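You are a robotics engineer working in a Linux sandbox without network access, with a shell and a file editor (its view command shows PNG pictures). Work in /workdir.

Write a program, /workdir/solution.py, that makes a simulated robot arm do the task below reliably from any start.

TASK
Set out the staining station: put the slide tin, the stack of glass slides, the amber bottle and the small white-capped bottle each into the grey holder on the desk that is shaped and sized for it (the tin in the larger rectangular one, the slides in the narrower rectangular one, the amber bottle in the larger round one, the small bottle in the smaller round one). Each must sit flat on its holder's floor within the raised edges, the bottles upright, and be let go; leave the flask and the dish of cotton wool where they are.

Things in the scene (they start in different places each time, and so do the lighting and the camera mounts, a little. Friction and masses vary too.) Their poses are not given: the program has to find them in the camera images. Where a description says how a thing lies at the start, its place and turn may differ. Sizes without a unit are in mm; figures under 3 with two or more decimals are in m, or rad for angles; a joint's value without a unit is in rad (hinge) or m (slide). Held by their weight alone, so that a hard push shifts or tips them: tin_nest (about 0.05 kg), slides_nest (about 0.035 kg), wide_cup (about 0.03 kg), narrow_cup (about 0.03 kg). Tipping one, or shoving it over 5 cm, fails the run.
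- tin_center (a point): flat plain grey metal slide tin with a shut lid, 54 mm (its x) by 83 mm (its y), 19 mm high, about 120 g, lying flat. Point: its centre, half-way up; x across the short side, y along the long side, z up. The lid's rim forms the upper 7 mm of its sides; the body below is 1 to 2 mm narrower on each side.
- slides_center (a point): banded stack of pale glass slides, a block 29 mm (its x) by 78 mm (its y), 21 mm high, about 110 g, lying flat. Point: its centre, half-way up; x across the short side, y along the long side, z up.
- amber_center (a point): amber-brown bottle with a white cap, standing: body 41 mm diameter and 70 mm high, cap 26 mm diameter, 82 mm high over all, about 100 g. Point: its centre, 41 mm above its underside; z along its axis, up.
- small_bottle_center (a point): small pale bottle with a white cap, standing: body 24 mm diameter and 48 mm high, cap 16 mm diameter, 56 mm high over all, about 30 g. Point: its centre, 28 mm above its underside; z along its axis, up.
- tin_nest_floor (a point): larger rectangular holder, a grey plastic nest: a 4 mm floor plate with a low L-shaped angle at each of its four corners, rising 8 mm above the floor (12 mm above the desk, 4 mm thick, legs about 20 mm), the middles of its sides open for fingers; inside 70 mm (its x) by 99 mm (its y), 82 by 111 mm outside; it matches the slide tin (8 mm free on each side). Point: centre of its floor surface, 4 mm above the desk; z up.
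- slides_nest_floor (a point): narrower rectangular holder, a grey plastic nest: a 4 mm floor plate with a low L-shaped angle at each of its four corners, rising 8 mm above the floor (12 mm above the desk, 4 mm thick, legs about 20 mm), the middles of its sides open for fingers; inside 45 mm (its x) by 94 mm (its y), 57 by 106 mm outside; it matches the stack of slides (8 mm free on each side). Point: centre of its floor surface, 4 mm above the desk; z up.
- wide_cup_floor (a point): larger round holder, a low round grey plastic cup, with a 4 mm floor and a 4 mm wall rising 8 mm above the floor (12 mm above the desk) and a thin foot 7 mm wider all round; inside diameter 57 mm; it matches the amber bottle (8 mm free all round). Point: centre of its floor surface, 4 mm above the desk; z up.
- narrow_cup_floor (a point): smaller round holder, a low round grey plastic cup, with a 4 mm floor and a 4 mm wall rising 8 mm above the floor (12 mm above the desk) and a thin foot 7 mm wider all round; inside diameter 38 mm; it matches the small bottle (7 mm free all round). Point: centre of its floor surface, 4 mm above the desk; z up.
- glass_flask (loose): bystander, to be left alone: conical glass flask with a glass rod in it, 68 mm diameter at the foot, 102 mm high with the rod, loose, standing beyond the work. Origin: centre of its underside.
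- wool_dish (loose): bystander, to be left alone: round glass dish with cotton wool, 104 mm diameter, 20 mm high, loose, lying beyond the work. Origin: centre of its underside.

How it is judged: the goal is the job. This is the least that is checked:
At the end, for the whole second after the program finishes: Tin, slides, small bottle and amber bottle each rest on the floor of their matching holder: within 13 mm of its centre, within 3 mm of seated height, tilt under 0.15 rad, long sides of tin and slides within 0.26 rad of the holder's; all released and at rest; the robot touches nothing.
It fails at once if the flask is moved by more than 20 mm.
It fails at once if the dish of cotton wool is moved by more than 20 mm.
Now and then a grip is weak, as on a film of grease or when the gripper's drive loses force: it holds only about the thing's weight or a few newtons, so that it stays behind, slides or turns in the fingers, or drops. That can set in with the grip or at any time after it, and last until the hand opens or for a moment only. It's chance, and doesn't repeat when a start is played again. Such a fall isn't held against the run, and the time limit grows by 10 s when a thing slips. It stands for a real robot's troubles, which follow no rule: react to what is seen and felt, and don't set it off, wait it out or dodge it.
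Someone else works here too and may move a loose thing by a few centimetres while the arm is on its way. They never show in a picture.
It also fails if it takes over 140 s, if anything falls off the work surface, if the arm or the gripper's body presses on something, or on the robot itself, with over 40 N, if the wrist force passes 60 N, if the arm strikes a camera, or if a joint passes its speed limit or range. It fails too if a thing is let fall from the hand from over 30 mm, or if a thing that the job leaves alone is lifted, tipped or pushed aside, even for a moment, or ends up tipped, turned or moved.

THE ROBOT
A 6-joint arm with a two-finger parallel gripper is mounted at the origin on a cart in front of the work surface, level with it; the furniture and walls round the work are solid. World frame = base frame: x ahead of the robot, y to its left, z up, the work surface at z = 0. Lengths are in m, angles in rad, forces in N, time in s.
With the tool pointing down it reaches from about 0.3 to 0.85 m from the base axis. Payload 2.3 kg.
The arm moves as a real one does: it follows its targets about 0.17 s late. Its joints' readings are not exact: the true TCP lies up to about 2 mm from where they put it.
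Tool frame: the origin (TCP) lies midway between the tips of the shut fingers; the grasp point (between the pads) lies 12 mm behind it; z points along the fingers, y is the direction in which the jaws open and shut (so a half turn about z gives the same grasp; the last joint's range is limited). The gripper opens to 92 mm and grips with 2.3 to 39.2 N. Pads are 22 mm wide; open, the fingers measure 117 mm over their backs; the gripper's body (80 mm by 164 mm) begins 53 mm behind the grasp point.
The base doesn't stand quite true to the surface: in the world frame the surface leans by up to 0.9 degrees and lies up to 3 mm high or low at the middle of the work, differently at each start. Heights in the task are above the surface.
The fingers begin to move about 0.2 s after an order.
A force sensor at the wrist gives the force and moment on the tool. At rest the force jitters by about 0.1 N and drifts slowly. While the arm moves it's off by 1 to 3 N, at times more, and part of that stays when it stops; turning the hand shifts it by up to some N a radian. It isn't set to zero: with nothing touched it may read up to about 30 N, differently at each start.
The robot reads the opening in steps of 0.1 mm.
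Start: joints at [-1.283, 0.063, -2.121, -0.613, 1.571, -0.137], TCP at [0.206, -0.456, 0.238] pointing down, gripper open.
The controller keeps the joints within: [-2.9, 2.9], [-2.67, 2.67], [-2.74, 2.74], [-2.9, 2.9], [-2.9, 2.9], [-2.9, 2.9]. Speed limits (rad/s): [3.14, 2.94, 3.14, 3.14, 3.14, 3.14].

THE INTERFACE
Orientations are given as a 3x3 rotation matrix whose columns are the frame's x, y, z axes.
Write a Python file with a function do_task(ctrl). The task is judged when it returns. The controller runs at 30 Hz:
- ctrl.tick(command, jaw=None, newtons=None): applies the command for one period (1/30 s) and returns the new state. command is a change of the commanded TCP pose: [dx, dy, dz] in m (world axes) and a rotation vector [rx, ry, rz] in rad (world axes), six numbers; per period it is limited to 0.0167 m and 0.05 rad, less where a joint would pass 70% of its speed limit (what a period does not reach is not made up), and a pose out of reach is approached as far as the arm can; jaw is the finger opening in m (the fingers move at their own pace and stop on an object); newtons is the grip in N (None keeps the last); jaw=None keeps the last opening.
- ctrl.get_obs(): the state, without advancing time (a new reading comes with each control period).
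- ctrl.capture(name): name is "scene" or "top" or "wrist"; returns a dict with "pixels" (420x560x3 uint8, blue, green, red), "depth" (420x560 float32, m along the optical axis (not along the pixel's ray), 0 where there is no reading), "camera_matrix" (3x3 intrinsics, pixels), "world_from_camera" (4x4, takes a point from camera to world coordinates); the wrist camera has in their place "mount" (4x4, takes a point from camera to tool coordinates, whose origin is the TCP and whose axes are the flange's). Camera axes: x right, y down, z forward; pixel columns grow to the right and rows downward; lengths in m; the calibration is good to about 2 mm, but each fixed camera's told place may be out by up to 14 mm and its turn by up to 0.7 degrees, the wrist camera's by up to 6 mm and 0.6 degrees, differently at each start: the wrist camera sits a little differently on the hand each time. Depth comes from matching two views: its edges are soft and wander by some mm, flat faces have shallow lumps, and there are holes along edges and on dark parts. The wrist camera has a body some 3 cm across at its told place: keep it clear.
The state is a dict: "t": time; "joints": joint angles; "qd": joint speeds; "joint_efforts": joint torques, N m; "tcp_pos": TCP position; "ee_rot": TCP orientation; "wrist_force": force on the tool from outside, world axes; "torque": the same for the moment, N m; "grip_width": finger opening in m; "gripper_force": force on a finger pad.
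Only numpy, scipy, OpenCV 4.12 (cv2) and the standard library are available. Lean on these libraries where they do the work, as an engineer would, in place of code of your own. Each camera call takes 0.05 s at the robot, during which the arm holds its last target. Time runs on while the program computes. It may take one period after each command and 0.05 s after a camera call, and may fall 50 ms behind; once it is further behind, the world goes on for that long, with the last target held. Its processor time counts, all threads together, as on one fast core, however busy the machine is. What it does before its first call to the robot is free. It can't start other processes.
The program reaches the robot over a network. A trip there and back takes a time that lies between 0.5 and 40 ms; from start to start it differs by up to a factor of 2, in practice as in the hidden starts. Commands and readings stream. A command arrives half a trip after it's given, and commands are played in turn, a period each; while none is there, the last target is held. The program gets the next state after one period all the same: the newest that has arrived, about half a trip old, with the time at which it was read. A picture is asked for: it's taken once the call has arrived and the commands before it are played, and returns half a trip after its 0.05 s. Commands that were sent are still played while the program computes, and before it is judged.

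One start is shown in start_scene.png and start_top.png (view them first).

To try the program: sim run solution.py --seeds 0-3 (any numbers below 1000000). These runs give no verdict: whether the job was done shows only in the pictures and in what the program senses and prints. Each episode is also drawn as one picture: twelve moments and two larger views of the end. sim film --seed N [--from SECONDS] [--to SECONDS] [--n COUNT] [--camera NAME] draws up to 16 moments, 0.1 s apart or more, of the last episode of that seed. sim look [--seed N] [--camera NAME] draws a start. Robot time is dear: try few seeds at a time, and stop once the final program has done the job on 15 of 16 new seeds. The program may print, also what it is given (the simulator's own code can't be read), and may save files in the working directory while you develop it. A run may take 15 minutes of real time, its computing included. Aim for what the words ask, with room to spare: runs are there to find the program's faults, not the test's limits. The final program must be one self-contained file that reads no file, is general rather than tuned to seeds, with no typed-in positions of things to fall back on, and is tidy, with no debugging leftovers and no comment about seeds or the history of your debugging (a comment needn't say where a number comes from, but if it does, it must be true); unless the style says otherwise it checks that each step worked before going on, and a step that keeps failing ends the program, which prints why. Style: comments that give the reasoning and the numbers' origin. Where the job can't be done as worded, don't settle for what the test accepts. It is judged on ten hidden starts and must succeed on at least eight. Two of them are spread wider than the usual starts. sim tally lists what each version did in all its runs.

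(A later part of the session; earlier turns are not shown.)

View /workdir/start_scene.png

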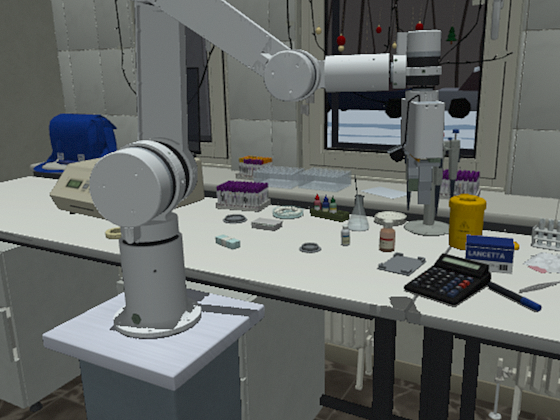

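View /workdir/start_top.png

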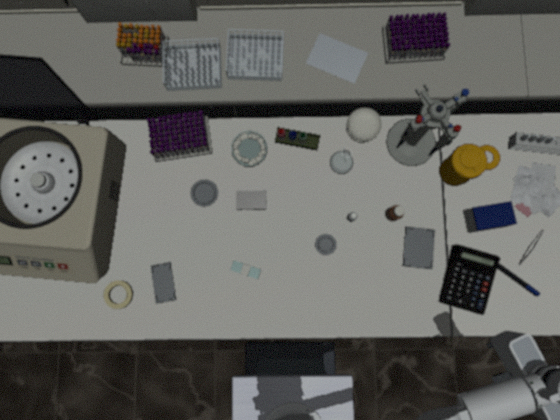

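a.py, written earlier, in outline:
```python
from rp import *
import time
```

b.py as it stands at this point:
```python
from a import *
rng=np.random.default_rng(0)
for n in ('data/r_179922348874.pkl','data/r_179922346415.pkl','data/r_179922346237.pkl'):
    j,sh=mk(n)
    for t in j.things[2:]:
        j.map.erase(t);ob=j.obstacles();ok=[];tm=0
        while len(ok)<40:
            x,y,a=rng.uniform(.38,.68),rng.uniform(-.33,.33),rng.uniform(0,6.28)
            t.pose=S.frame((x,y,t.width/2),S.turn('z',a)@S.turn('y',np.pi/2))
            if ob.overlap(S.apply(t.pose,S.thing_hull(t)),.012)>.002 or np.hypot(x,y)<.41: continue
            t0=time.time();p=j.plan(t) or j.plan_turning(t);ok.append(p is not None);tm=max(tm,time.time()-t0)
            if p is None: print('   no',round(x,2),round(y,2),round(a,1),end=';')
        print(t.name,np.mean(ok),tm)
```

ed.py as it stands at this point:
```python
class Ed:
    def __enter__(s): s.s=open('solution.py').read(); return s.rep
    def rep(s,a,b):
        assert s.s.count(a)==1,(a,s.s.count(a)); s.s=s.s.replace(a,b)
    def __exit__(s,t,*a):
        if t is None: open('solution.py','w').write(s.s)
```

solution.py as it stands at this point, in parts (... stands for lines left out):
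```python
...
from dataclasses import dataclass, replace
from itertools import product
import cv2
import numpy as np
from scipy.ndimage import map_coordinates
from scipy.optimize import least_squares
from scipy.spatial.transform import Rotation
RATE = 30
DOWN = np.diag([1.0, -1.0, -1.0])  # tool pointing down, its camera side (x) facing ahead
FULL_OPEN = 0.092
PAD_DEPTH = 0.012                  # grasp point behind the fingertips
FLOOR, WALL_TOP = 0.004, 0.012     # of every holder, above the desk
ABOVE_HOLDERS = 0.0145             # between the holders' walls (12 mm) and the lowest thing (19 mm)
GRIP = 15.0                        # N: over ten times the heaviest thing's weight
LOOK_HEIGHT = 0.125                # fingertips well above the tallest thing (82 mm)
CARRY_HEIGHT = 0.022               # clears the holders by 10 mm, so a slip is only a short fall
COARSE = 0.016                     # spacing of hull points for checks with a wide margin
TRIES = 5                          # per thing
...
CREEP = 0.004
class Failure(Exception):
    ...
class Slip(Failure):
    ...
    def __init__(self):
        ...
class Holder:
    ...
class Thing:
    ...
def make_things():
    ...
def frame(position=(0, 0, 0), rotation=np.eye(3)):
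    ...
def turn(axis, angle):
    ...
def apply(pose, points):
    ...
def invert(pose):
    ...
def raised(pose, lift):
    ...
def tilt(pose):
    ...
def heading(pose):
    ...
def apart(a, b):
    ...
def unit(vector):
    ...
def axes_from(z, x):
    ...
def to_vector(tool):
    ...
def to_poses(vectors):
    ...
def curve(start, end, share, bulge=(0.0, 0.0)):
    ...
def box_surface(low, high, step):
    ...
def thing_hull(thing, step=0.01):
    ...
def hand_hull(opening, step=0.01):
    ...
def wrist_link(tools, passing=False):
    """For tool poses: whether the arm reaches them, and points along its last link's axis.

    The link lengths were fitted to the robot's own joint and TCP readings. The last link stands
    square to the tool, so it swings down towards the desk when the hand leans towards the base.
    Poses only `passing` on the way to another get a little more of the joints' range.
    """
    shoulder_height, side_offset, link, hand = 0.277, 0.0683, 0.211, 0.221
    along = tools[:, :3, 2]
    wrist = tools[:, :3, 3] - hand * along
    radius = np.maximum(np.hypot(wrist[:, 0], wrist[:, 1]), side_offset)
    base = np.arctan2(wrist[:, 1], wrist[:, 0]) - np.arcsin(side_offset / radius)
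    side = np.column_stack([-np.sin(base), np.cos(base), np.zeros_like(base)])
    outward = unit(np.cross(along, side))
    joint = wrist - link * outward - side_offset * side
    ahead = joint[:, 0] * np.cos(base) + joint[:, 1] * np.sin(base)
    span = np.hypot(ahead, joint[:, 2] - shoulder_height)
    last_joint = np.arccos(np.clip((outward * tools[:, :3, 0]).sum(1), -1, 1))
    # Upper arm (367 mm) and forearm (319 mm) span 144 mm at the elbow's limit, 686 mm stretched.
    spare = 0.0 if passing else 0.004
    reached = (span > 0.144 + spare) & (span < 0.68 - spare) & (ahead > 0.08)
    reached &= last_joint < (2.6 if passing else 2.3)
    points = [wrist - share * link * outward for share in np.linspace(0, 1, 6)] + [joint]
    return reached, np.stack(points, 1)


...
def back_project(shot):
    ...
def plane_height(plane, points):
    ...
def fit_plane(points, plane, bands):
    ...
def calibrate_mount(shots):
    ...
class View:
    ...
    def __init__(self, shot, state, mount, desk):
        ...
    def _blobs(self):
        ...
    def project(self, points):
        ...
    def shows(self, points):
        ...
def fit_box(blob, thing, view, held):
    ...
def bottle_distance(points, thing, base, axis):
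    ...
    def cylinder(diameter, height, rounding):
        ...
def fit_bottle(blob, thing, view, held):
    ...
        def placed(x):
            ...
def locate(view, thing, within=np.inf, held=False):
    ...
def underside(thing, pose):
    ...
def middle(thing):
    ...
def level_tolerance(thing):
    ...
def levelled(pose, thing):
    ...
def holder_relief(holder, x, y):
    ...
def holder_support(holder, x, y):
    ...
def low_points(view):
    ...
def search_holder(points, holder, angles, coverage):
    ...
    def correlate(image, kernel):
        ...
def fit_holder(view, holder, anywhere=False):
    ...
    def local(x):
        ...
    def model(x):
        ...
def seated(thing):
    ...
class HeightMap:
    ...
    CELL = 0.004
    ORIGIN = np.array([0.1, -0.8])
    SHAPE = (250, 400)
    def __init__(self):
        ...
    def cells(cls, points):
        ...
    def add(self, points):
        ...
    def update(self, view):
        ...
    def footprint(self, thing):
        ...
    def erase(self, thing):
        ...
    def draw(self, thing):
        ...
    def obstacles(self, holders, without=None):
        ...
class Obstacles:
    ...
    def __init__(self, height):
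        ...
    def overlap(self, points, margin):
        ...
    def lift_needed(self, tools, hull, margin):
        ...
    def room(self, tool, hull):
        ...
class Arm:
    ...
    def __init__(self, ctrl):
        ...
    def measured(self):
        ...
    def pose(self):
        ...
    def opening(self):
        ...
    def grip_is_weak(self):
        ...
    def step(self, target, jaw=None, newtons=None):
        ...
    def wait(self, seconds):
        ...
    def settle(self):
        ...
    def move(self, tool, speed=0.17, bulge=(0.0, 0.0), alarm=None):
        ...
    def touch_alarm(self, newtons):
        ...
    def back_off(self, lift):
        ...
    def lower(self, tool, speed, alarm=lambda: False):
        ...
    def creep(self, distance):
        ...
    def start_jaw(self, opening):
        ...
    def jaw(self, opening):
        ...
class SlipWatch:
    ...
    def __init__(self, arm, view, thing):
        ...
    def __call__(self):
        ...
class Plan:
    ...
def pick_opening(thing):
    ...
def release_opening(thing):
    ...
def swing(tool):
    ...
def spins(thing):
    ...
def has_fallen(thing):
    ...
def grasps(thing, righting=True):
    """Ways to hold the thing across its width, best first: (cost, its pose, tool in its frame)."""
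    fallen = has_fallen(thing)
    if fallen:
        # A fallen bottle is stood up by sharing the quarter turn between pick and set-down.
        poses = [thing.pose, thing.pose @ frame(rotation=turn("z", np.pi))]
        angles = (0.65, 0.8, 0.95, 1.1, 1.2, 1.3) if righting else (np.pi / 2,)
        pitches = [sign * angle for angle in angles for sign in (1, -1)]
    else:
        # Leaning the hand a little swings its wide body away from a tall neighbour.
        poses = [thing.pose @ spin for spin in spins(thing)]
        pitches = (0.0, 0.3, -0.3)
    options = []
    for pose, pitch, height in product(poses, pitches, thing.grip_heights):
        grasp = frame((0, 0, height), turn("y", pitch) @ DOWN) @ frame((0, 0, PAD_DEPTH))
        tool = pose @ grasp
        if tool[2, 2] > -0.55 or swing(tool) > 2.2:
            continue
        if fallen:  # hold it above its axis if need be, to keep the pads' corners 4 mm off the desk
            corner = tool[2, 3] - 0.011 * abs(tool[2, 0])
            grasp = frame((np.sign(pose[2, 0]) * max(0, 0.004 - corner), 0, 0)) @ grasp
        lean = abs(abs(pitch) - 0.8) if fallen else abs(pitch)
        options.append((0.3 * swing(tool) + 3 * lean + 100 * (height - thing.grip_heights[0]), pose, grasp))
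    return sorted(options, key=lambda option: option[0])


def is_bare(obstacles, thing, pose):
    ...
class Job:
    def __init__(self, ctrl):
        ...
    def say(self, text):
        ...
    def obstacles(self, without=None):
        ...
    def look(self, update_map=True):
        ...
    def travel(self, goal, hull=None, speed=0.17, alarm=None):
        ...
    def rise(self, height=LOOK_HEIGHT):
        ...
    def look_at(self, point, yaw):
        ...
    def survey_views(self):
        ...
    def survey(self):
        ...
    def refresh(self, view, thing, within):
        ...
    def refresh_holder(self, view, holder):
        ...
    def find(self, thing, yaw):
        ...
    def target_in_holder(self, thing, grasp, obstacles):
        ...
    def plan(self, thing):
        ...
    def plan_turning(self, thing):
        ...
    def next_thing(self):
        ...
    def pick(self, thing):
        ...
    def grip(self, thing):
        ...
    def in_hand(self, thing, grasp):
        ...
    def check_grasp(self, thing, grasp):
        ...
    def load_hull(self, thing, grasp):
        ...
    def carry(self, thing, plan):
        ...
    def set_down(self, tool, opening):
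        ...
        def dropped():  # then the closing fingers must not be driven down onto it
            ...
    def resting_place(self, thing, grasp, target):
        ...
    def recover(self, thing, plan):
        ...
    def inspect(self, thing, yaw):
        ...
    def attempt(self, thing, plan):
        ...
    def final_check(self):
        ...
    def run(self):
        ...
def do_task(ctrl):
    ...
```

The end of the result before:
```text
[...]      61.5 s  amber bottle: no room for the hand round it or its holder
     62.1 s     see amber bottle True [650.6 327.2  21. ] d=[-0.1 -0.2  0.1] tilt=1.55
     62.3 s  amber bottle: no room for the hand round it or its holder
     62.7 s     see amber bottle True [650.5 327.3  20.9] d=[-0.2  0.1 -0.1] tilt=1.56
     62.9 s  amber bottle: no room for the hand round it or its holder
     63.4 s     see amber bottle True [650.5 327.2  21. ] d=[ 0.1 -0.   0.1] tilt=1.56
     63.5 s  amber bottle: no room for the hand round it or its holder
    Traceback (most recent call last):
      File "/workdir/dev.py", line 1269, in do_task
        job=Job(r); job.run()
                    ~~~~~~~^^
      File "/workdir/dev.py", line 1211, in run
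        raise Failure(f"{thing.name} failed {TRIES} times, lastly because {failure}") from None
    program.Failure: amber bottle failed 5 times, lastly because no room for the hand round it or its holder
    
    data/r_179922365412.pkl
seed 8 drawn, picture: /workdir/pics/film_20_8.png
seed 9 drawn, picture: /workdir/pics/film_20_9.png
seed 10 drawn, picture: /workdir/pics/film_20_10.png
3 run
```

```bash
cd /workdir; sim film --seed 9 --from 23 --to 24.7 --n 6 --camera scene; cat > b.py <<'E'
from a import *
np.set_printoptions(suppress=True,precision=3)
j,sh=mk('data/r_179922365412.pkl')
t=j.things[3];j.map.erase(t)
for c in sh[-2:]:
    v=S.View(c,c['obs'],j.mount,np.zeros(3));j.map.update(v)
t.pose=None;t.pose=S.locate(v,t)[0];print(t.pose)
ob=j.obstacles(without=t);hull=S.hand_hull(S.pick_opening(t))
for r in (True,False):
  for c,p,g in S.grasps(t,r):
    T=p@g;re,l=S.wrist_link(T[None]);print(S.to_vector(T),re,ob.overlap(S.apply(T,hull),.004),ob.overlap(l,.055)+.055)
cv2.imwrite('f.png',hmap(ob.height))
E
python3 b.py
```

View /workdir/pics/film_20_9.png

```text
picture: /workdir/pics/part_0_9.png
[[-0.013  0.554  0.832  0.651]
 [ 0.009  0.832 -0.554  0.327]
 [-1.    -0.    -0.016  0.021]
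 [ 0.     0.     0.     1.   ]]
[ 0.68   0.308  0.012 -0.587  0.787 -0.   ] [ True] 0.05488187163435688 -0.0315564998636594
[ 0.68   0.308  0.012  2.554 -0.787  0.   ] [False] 0.054881871634356885 -0.0315564998636594
[ 0.681  0.307  0.011 -0.587  0.637  0.   ] [ True] 0.04554682321453858 -0.052010422149534656
[ 0.679  0.308  0.013 -0.587  0.937 -0.   ] [False] 0.07370908452860525 -0.007787644355948885
[ 0.679  0.308  0.013  2.554 -0.937  0.   ] [False] 0.06435813574983228 -0.007787644355948885
[ 0.681  0.307  0.011  2.554 -0.637  0.   ] [False] 0.04554682321453858 -0.052010422149534656
[ 0.687  0.303  0.012 -0.587  0.787 -0.   ] [ True] 0.054902897362790234 -0.03153547413522605
[ 0.682  0.306  0.01  -0.587  0.487  0.   ] [ True] 0.03656852151138776 -0.0685705752540412
[ 0.687  0.303  0.012  2.554 -0.787  0.   ] [False] 0.054902897362790234 -0.03153547413522605
[ 0.683  0.305  0.009 -0.587  0.387  0.   ] [ True] 0.030874085646357005 -0.07740477161376855
[ 0.682  0.306  0.01   2.554 -0.487  0.   ] [False] 0.03656852151138777 -0.0685705752540412
[ 0.688  0.302  0.011 -0.587  0.637  0.   ] [ True] 0.04564185040219003 -0.05191539496188321
[ 0.686  0.304  0.013 -0.587  0.937 -0.   ] [False] 0.07357344866552994 -0.007661183694785599
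[ 0.684  0.305  0.009 -0.587  0.287  0.   ] [ True] 0.02548241441438763 -0.08430483378205905
[ 0.683  0.305  0.009  2.554 -0.387  0.   ] [False] 0.030874085646357012 -0.07740477161376855
[ 0.686  0.304  0.013  2.554 -0.937  0.   ] [False] 0.06448459641099556 -0.007661183694785599
[ 0.688  0.302  0.011  2.554 -0.637  0.   ] [False] 0.04564185040219003 -0.05191539496188321
[ 0.689  0.302  0.01  -0.587  0.487  0.   ] [ True] 0.036689096213879474 -0.06844411459287791
[ 0.684  0.305  0.009  2.554 -0.287  0.   ] [False] 0.025482414414387644 -0.08430483378205905
[ 0.69   0.301  0.009 -0.587  0.387  0.   ] [ True] 0.03099466034884872 -0.07727831095260526
[ 0.689  0.302  0.01   2.554 -0.487  0.   ] [False] 0.03668909621387948 -0.06844411459287791
[ 0.691  0.3    0.009 -0.587  0.287  0.   ] [ True] 0.02560887507555091 -0.08417837312089577
[ 0.69   0.301  0.009  2.554 -0.387  0.   ] [False] 0.030994660348848728 -0.07727831095260526
[ 0.691  0.3    0.009  2.554 -0.287  0.   ] [False] 0.025608875075550923 -0.08417837312089577
[ 0.687  0.303  0.008 -0.587  0.016  0.   ] [ True] 0.012766578686647462 -0.15426173646748925
[ 0.687  0.303  0.008  2.554 -0.016  0.   ] [ True] 0.012766578686647462 -0.15426173646748925
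[ 0.694  0.299  0.008 -0.587  0.016  0.   ] [ True] 0.012940678360147478 -0.15413965714267444
[ 0.694  0.299  0.008  2.554 -0.016  0.   ] [ True] 0.012940678360147478 -0.15413965714267447
```

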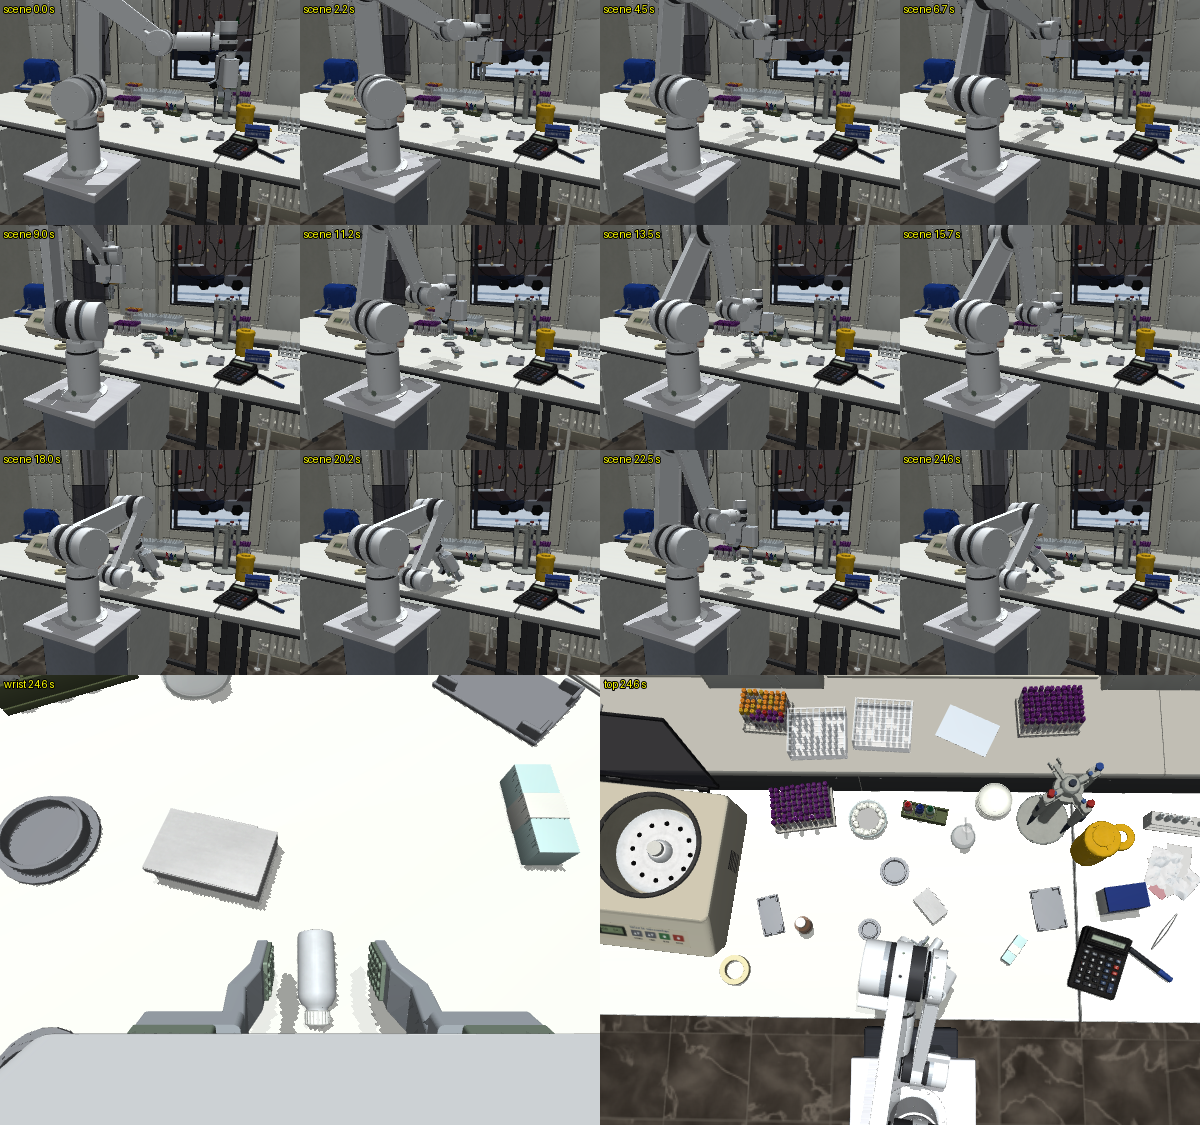

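```bash
cd /workdir; cat > b.py <<'E'
import pickle,glob,numpy as np
for f in sorted(glob.glob('data/[rq]_*.pkl')):
    L=pickle.load(open(f,'rb'));L=L['log'] if isinstance(L,dict) else L
    q=np.array([l[-1]['joints'] for l in L]);e=q[:,1]-q[:,2]
    ah=.3668*np.sin(q[:,1])+.3192*np.sin(e);z=.277+.3668*np.cos(q[:,1])+.3192*np.cos(e);i=ah.argmin()
    print(f,q.min(0).round(2),q.max(0).round(2),ah[i].round(3),z[i].round(3),z.min().round(3))
E
python3 b.py
python3 - <<'E'
from ed import Ed
with Ed() as rep:
    rep('''    spare = 0.0 if passing else 0.004
    reached = (span > 0.144 + spare) & (span < 0.68 - spare) & (ahead > 0.08)
''','''    # The link's joint must also stay 140 mm ahead of the base axis, clear of the base column.
    spare = 0.0 if passing else 0.004
    reached = (span > 0.144 + spare) & (span < 0.68 - spare) & (ahead > 0.14 + spare)
''')
    rep('''if righting else (np.pi / 2,)
        pitches = [sign * angle for angle in angles for sign in (1, -1)]
''','''if righting else np.pi / 2 + np.array([0, -0.35, 0.35])
        pitches = [sign * angle for angle in angles for sign in (1, -1)]
        heights, ideal = (0.4 * thing.height, *thing.grip_heights), 0.8 if righting else np.pi / 2
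''')
    rep('''        pitches = (0.0, 0.3, -0.3)
''','''        pitches, heights, ideal = (0.0, 0.3, -0.3), thing.grip_heights, 0.0
''')
    rep("product(poses, pitches, thing.grip_heights)","product(poses, pitches, heights)")
    rep('''        lean = abs(abs(pitch) - 0.8) if fallen else abs(pitch)
        options.append((0.3 * swing(tool) + 3 * lean + 100 * (height - thing.grip_heights[0]), pose, grasp))
''','''        cost = 0.3 * swing(tool) + 3 * abs(abs(pitch) - ideal) + 100 * abs(height - thing.grip_heights[0])
        options.append((cost, pose, grasp))
''')
E
cat > inj2.py <<'E'

# ======== fault injection: the hand opens for a moment part-way through each first carry
import random
_rnd=random.Random(int(time.time()*1000))
_carry=Job.carry; _sd=Job.set_down
def carry(self,thing,plan):
    c=self.ctrl
    if not getattr(thing,'hit',False):
        thing.hit=True
        tgt=plan.target[:2,3]; d0=np.linalg.norm(c.get_obs()['tcp_pos'][:2]-tgt)
        trig=_rnd.choice([.012,.025,.045,d0*.5,d0*.7]); st={'n':None}; tick=Rec.tick
        def t(cmd,jaw=None,newtons=None):
            o=c.c.get_obs()
            if st['n'] is None and np.linalg.norm(o['tcp_pos'][:2]-tgt)<trig and o['tcp_pos'][2]-(plan.grasp[2,3])<.031:
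                st['n']=0; jaw=thing.width+.003; print('INJECT',thing.name,round(trig,3),round(o['t'],1))
            elif st['n'] is not None:
                st['n']+=1
                if jaw is not None: st['n']=99
                if st['n']==4: jaw=0.0
            return tick(c,cmd,jaw,newtons)
        c.tick=t
        try: return _carry(self,thing,plan)
        finally: del c.tick
    return _carry(self,thing,plan)
Job.carry=carry
E
cat solution.py devtail.py inj2.py > dev.py; sim run dev.py --seeds 11-13 > o1.txt; cut -c1-150 o1.txt | grep -v -e 'holder True' -e 'creep True'
```

```text
data/q_17992225000.pkl [-1.28 -0.04 -2.74 -2.04  1.57 -0.48] [ 0.22  0.89 -1.7   0.06  1.84  0.22] 0.143 0.221 0.221
data/q_17992225002.pkl [-1.28 -0.04 -2.74 -2.06  1.57 -0.48] [ 0.22  0.92 -1.7   0.06  1.84  0.22] 0.143 0.218 0.218
data/r_179922346237.pkl [-1.28 -0.06 -2.36 -2.29  1.57 -0.52] [ 0.39  1.18 -1.13  0.02  1.94  0.7 ] 0.251 0.48 0.101
data/r_179922346415.pkl [-1.28 -0.06 -2.7  -2.38  1.57 -1.63] [ 0.41  1.15 -1.6  -0.39  2.38  0.25] 0.156 0.302 0.152
data/r_179922348874.pkl [-1.28 -0.06 -2.18 -1.87  1.12 -0.92] [ 0.25  1.26 -0.35  1.08  1.92  0.25] 0.251 0.479 0.122
data/r_179922365412.pkl [-1.28 -0.06 -2.39 -2.33  1.52 -0.52] [ 0.39  1.19 -1.13  0.08  2.64  1.75] 0.251 0.48 0.101
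data/r_179922368660.pkl [-1.28 -0.06 -2.18 -1.9   0.84 -0.92] [ 0.25  1.27 -0.34  1.08  1.92  1.09] 0.251 0.479 0.101
seed 11: ran (103.97 s, 1.27 s of it while the program computed)
  peaks (forces smoothed over 0.04 s; joint_speed as a share of its limit): {'wrist_N': 5.04, 'joint_speed': 0.4}
  printed:
     10.9 s     see tin True [ 570.4 -197.3    0.4] d=[ 2.3  1.  -0. ] tilt=0.00
     13.2 s     see tin True [ 570.5 -196.5    0.4] d=[0.1 0.8 0. ] tilt=0.00
     15.1 s     picked tin room=0.016 pick=[ 0.57 -0.2   0.01  0.94  0.    0.  ] place=[ 0.57  0.19  0.01 -0.29  0.    0.  ]
     16.0 s     hand [-0.9 -0.2  0.8] w=52.8 base=[ 571.  -196.2   21.8] tilt=0.002
    INJECT tin 0.025 20.0
     20.3 s     recover from w=53.8 g=0.0 tcp=[569. 185.  29.]
             creep False 6.0
     25.9 s     recovered base=[569.8 186.5   4. ] tilt=0.000
     25.9 s  tin: it slipped in the hand
     28.2 s     see tin True [569.  181.2   4.4] d=[-0.8 -5.3  0.4] tilt=0.00
     28.2 s  tin: seated, 3.6 mm off centre
     30.7 s     see small bottle True [350.2 370.6   0. ] d=[ 1.1 -0.1  0.3] tilt=0.00
     32.2 s     see small bottle True [350.4 371.1   0.1] d=[0.2 0.5 0.1] tilt=0.00
     34.5 s     picked small bottle room=0.016 pick=[0.35 0.37 0.02 1.04 0.   0.  ] place=[ 0.64 -0.28  0.02  0.52  0.    0.  ]
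     35.5 s     hand [-0.3 -0.3  0.1] w=22.9 base=[350.  370.4  21.9] tilt=0.038
    INJECT small bottle 0.355 45.4
     45.8 s     SLIP base=[ 638.2 -276.8    4.4] tilt=0.059 w=26.6
     45.8 s     recover from w=26.6 g=0.0 tcp=[ 641. -277.   48.]
     50.8 s     recovered base=[ 640.9 -276.3    4. ] tilt=0.000
     50.8 s  small bottle: it slipped in the hand
     52.9 s     see small bottle True [ 641.3 -277.     4. ] d=[ 0.5 -0.7  0. ] tilt=0.00
     52.9 s  small bottle: seated, 2.4 mm off centre
     55.4 s     see amber bottle True [ 361.5 -289.5   -0.1] d=[ 1.8  0.3 -0. ] tilt=0.00
     56.8 s     see amber bottle True [ 361.7 -289.2   -0.1] d=[0.2 0.3 0. ] tilt=0.00
     59.4 s     picked amber bottle room=0.016 pick=[ 0.36 -0.29  0.03 -0.52  0.    0.  ] place=[ 0.43 -0.21  0.04 -0.52  0.    0.  ]
     60.4 s     hand [-0.4  0.2  0.3] w=39.5 base=[ 362.8 -291.3   21.8] tilt=0.050
    INJECT amber bottle 0.053 61.4
     61.8 s     recover from w=42.9 g=0.0 tcp=[ 425. -207.   54.]
     66.9 s     recovered base=[ 426.1 -206.6    4. ] tilt=0.000
     66.9 s  amber bottle: it slipped in the hand
     69.0 s     see amber bottle True [ 424.9 -206.     3.9] d=[-1.2  0.6 -0.1] tilt=0.00
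     69.0 s  amber bottle: seated, 1.8 mm off centre
     72.7 s     see slides True [520.6 372.1   0.2] d=[1.7 2.3 0.2] tilt=0.00
     74.3 s     see slides True [519.9 372.5   0.2] d=[-0.7  0.4  0. ] tilt=0.00
     76.2 s     picked slides room=0.016 pick=[ 0.52  0.38  0.01  1.37 -0.3   0.  ] place=[ 0.51  0.1   0.01 -0.22 -0.3   0.  ]
     77.2 s     hand [-0.8  0.   0.7] w=28.6 base=[520.2 372.8  21.9] tilt=0.002
    INJECT slides 0.139 79.9
     80.3 s     recover from w=31.3 g=0.0 tcp=[506. 133.  40.]
     81.8 s     recovered base=[503.5 132.9  36.2] tilt=0.003
     81.8 s  slides: it slipped in the hand
     84.0 s     see slides True [494.7 146.7   0.2] d=[ -8.7  13.8 -35.9] tilt=0.00
     85.7 s     see slides True [495.5 147.8   0.2] d=[0.7 1.1 0. ] tilt=0.00
     87.5 s     picked slides room=0.004 pick=[ 0.5   0.15  0.01 -0.26  0.    0.  ] place=[ 0.5   0.09  0.02 -0.2   0.    0.  ]
     88.5 s     hand [-0.  -0.1  0.5] w=28.4 base=[495.6 147.4  21.6] tilt=0.002
     91.0 s     hand [-0.1  0.1 -0. ] w=28.4 base=[502.   93.9  22.8] tilt=0.002
     95.9 s     see slides True [501.5  94.3   4.2] d=[-1.  -1.6  0.2] tilt=0.00
     95.9 s  slides: seated, 0.6 mm off centre
    102.5 s  all four things are in their holders
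    data/r_179922388609.pkl
seed 12: ran (100.3 s, 1.5 s of it while the program computed)
  peaks (forces smoothed over 0.04 s; joint_speed as a share of its limit): {'wrist_N': 3.73, 'joint_speed': 0.3}
  printed:
     11.7 s     see tin True [ 401.5 -307.5    0.3] d=[ 1.1 -1.7  0.1] tilt=0.00
     13.3 s     see tin True [ 402.3 -307.8    0.3] d=[ 0.9 -0.3  0. ] tilt=0.00
     15.2 s     picked tin room=0.016 pick=[ 0.4  -0.31  0.01 -0.11  0.    0.  ] place=[ 0.45  0.21  0.01 -0.2   0.    0.  ]
     16.1 s     hand [-0.2 -0.   0.7] w=52.8 base=[ 402.7 -308.2   21.6] tilt=0.002
    INJECT tin 0.045 24.7
     25.3 s     SLIP base=[445.4 220.6   4.3] tilt=0.001 w=26.7
     25.3 s     recover from w=26.7 g=0.0 tcp=[445. 210.  33.]
     27.0 s     recovered base=[445.6 209.4  27.1] tilt=0.002
     27.0 s  tin: it slipped in the hand
     29.3 s     see tin True [444.8 220.6   4.3] d=[ -0.9  11.2 -22.7] tilt=0.00
     29.3 s  tin: seated, 8.5 mm off centre
     31.5 s     see slides True [603.3 225.    0.1] d=[-0.2 -1.5  0.1] tilt=0.00
     33.0 s     see slides True [603.8 224.6   0.1] d=[ 0.5 -0.3  0. ] tilt=0.00
     34.9 s     picked slides room=0.008 pick=[ 0.6   0.22  0.01 -1.01  0.    0.  ] place=[ 0.62 -0.17  0.01 -0.24  0.    0.  ]
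     35.8 s     hand [ 0.2 -0.1  0.5] w=28.5 base=[604.  224.4  21.9] tilt=0.004
    INJECT slides 0.197 41.8
     42.2 s     SLIP base=[ 626.1 -167.5    4.1] tilt=0.003 w=26.7
     42.2 s     recover from w=26.7 g=0.0 tcp=[ 620. -170.   28.]
     43.7 s     recovered base=[ 620.4 -170.6   22.8] tilt=0.002
     43.7 s  slides: it slipped in the hand
     46.0 s     see slides True [ 625.3 -166.9    4.1] d=[  4.9   3.7 -18.7] tilt=0.00
     46.0 s  slides: seated, 5.8 mm off centre
     48.0 s     see small bottle True [497.8 -50.1  -0.1] d=[ 1.8 -0.1  0.2] tilt=0.00
     49.6 s     see small bottle True [500.1 -50.7  -0.1] d=[ 2.3 -0.6  0. ] tilt=0.00
     52.0 s     picked small bottle room=0.016 pick=[ 0.5  -0.05  0.02 -1.05  0.    0.  ] place=[0.51 0.37 0.02 0.52 0.   0.  ]
     53.0 s     hand [0.1 0.1 0.6] w=22.8 base=[500.2 -52.1  21.8] tilt=0.052
    INJECT small bottle 0.292 55.2
     55.6 s     recover from w=26.3 g=0.0 tcp=[544. 160.  40.]
     61.1 s     recovered base=[548.7 145.8  -0. ] tilt=0.000
     61.1 s  small bottle: it slipped in the hand
     63.5 s     see small bottle True [547.4 157.3  -0.1] d=[-1.3 11.5 -0.1] tilt=0.00
     65.0 s     see small bottle True [548.1 157.7  -0.1] d=[0.7 0.4 0. ] tilt=0.00
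     67.3 s     picked small bottle room=0.016 pick=[0.55 0.16 0.02 0.31 0.   0.  ] place=[0.51 0.37 0.02 0.52 0.   0.  ]
     68.3 s     hand [-0.6 -0.1  0.3] w=22.7 base=[548.9 157.7  22. ] tilt=0.011
     71.2 s     hand [ 0.  -0.1  0. ] w=22.7 base=[507.8 365.7  23.3] tilt=0.009
     77.4 s     see small bottle True [505.8 364.4   3.9] d=[-2.  -0.1 -0.1] tilt=0.00
     77.4 s  small bottle: seated, 1.7 mm off centre
     79.9 s     see amber bottle True [453.3  17.9  -0.4] d=[-1.1 -1.4  0.1] tilt=0.00
     81.3 s     see amber bottle True [454.   18.   -0.4] d=[0.6 0.1 0. ] tilt=0.00
     83.9 s     picked amber bottle room=0.016 pick=[0.45 0.02 0.03 0.   0.   0.  ] place=[0.41 0.38 0.04 0.52 0.   0.  ]
     84.8 s     hand [0.1 0.  3.6] w=39.2 base=[453.8  18.3  18.5] tilt=0.021
    INJECT amber bottle 0.252 90.2
     90.6 s     SLIP base=[412.  378.8   3.9] tilt=0.061 w=38.6
     90.6 s     recover from w=38.6 g=0.0 tcp=[415. 376.  59.]
     92.0 s     recovered base=[410.5 377.4   4.2] tilt=0.074
     92.0 s  amber bottle: it slipped in the hand
     94.2 s     see amber bottle True [412.  376.1   3.6] d=[ 1.5 -1.3 -0.6] tilt=0.00
     94.2 s  amber bottle: seated, 2.8 mm off centre
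     98.8 s  all four things are in their holders
    data/r_179922387424.pkl
seed 13: ran (34.77 s, 0.92 s of it while the program computed)
  peaks (forces smoothed over 0.04 s; joint_speed as a share of its limit): {'wrist_N': 0.48, 'joint_speed': 0.36}; upsets: ['tin was moved 32 mm at 1
  printed:
     11.7 s     see tin True [ 599.3 -282.4    0.3] d=[-19.3 -27.7   0. ] tilt=0.00
     14.2 s     see tin False [ 599.3 -282.4    0.3] d=[0. 0. 0.] tilt=0.00
     14.2 s  tin: it was not to be seen from just above
     16.4 s     see tin True [ 600.8 -279.9    0.4] d=[1.5 2.6 0. ] tilt=0.00
     18.8 s     see tin False [ 600.8 -279.9    0.4] d=[0. 0. 0.] tilt=0.00
     18.8 s  tin: it was not to be seen from just above
     21.0 s     see tin True [ 600.7 -280.1    0.4] d=[-0.1 -0.3  0. ] tilt=0.00
     23.1 s     see tin False [ 600.7 -280.1    0.4] d=[0. 0. 0.] tilt=0.00
     23.1 s  tin: it was not to be seen from just above
     25.3 s     see tin True [ 601.4 -280.2    0.4] d=[ 0.6 -0.  -0.1] tilt=0.00
     27.7 s     see tin False [ 601.4 -280.2    0.4] d=[0. 0. 0.] tilt=0.00
     27.7 s  tin: it was not to be seen from just above
     29.9 s     see tin True [ 600.7 -280.2    0.4] d=[-0.6 -0.   0. ] tilt=0.00
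     32.4 s     see tin False [ 600.7 -280.2    0.4] d=[0. 0. 0.] tilt=0.00
     32.4 s  tin: it was not to be seen from just above
    Traceback (most recent call last):
      File "/workdir/dev.py", line 1271, in do_task
        job=Job(r); job.run()
                    ~~~~~~~^^
      File "/workdir/dev.py", line 1213, in run
        raise Failure(f"{thing.name} failed {TRIES} times, lastly because {failure}") from None
    program.Failure: tin failed 5 times, lastly because it was not to be seen from just above
    
    data/r_179922377896.pkl
seed 11 drawn, picture: /workdir/pics/film_23_11.png
seed 12 drawn, picture: /workdir/pics/film_23_12.png
seed 13 drawn, picture: /workdir/pics/film_23_13.png
3 run
```

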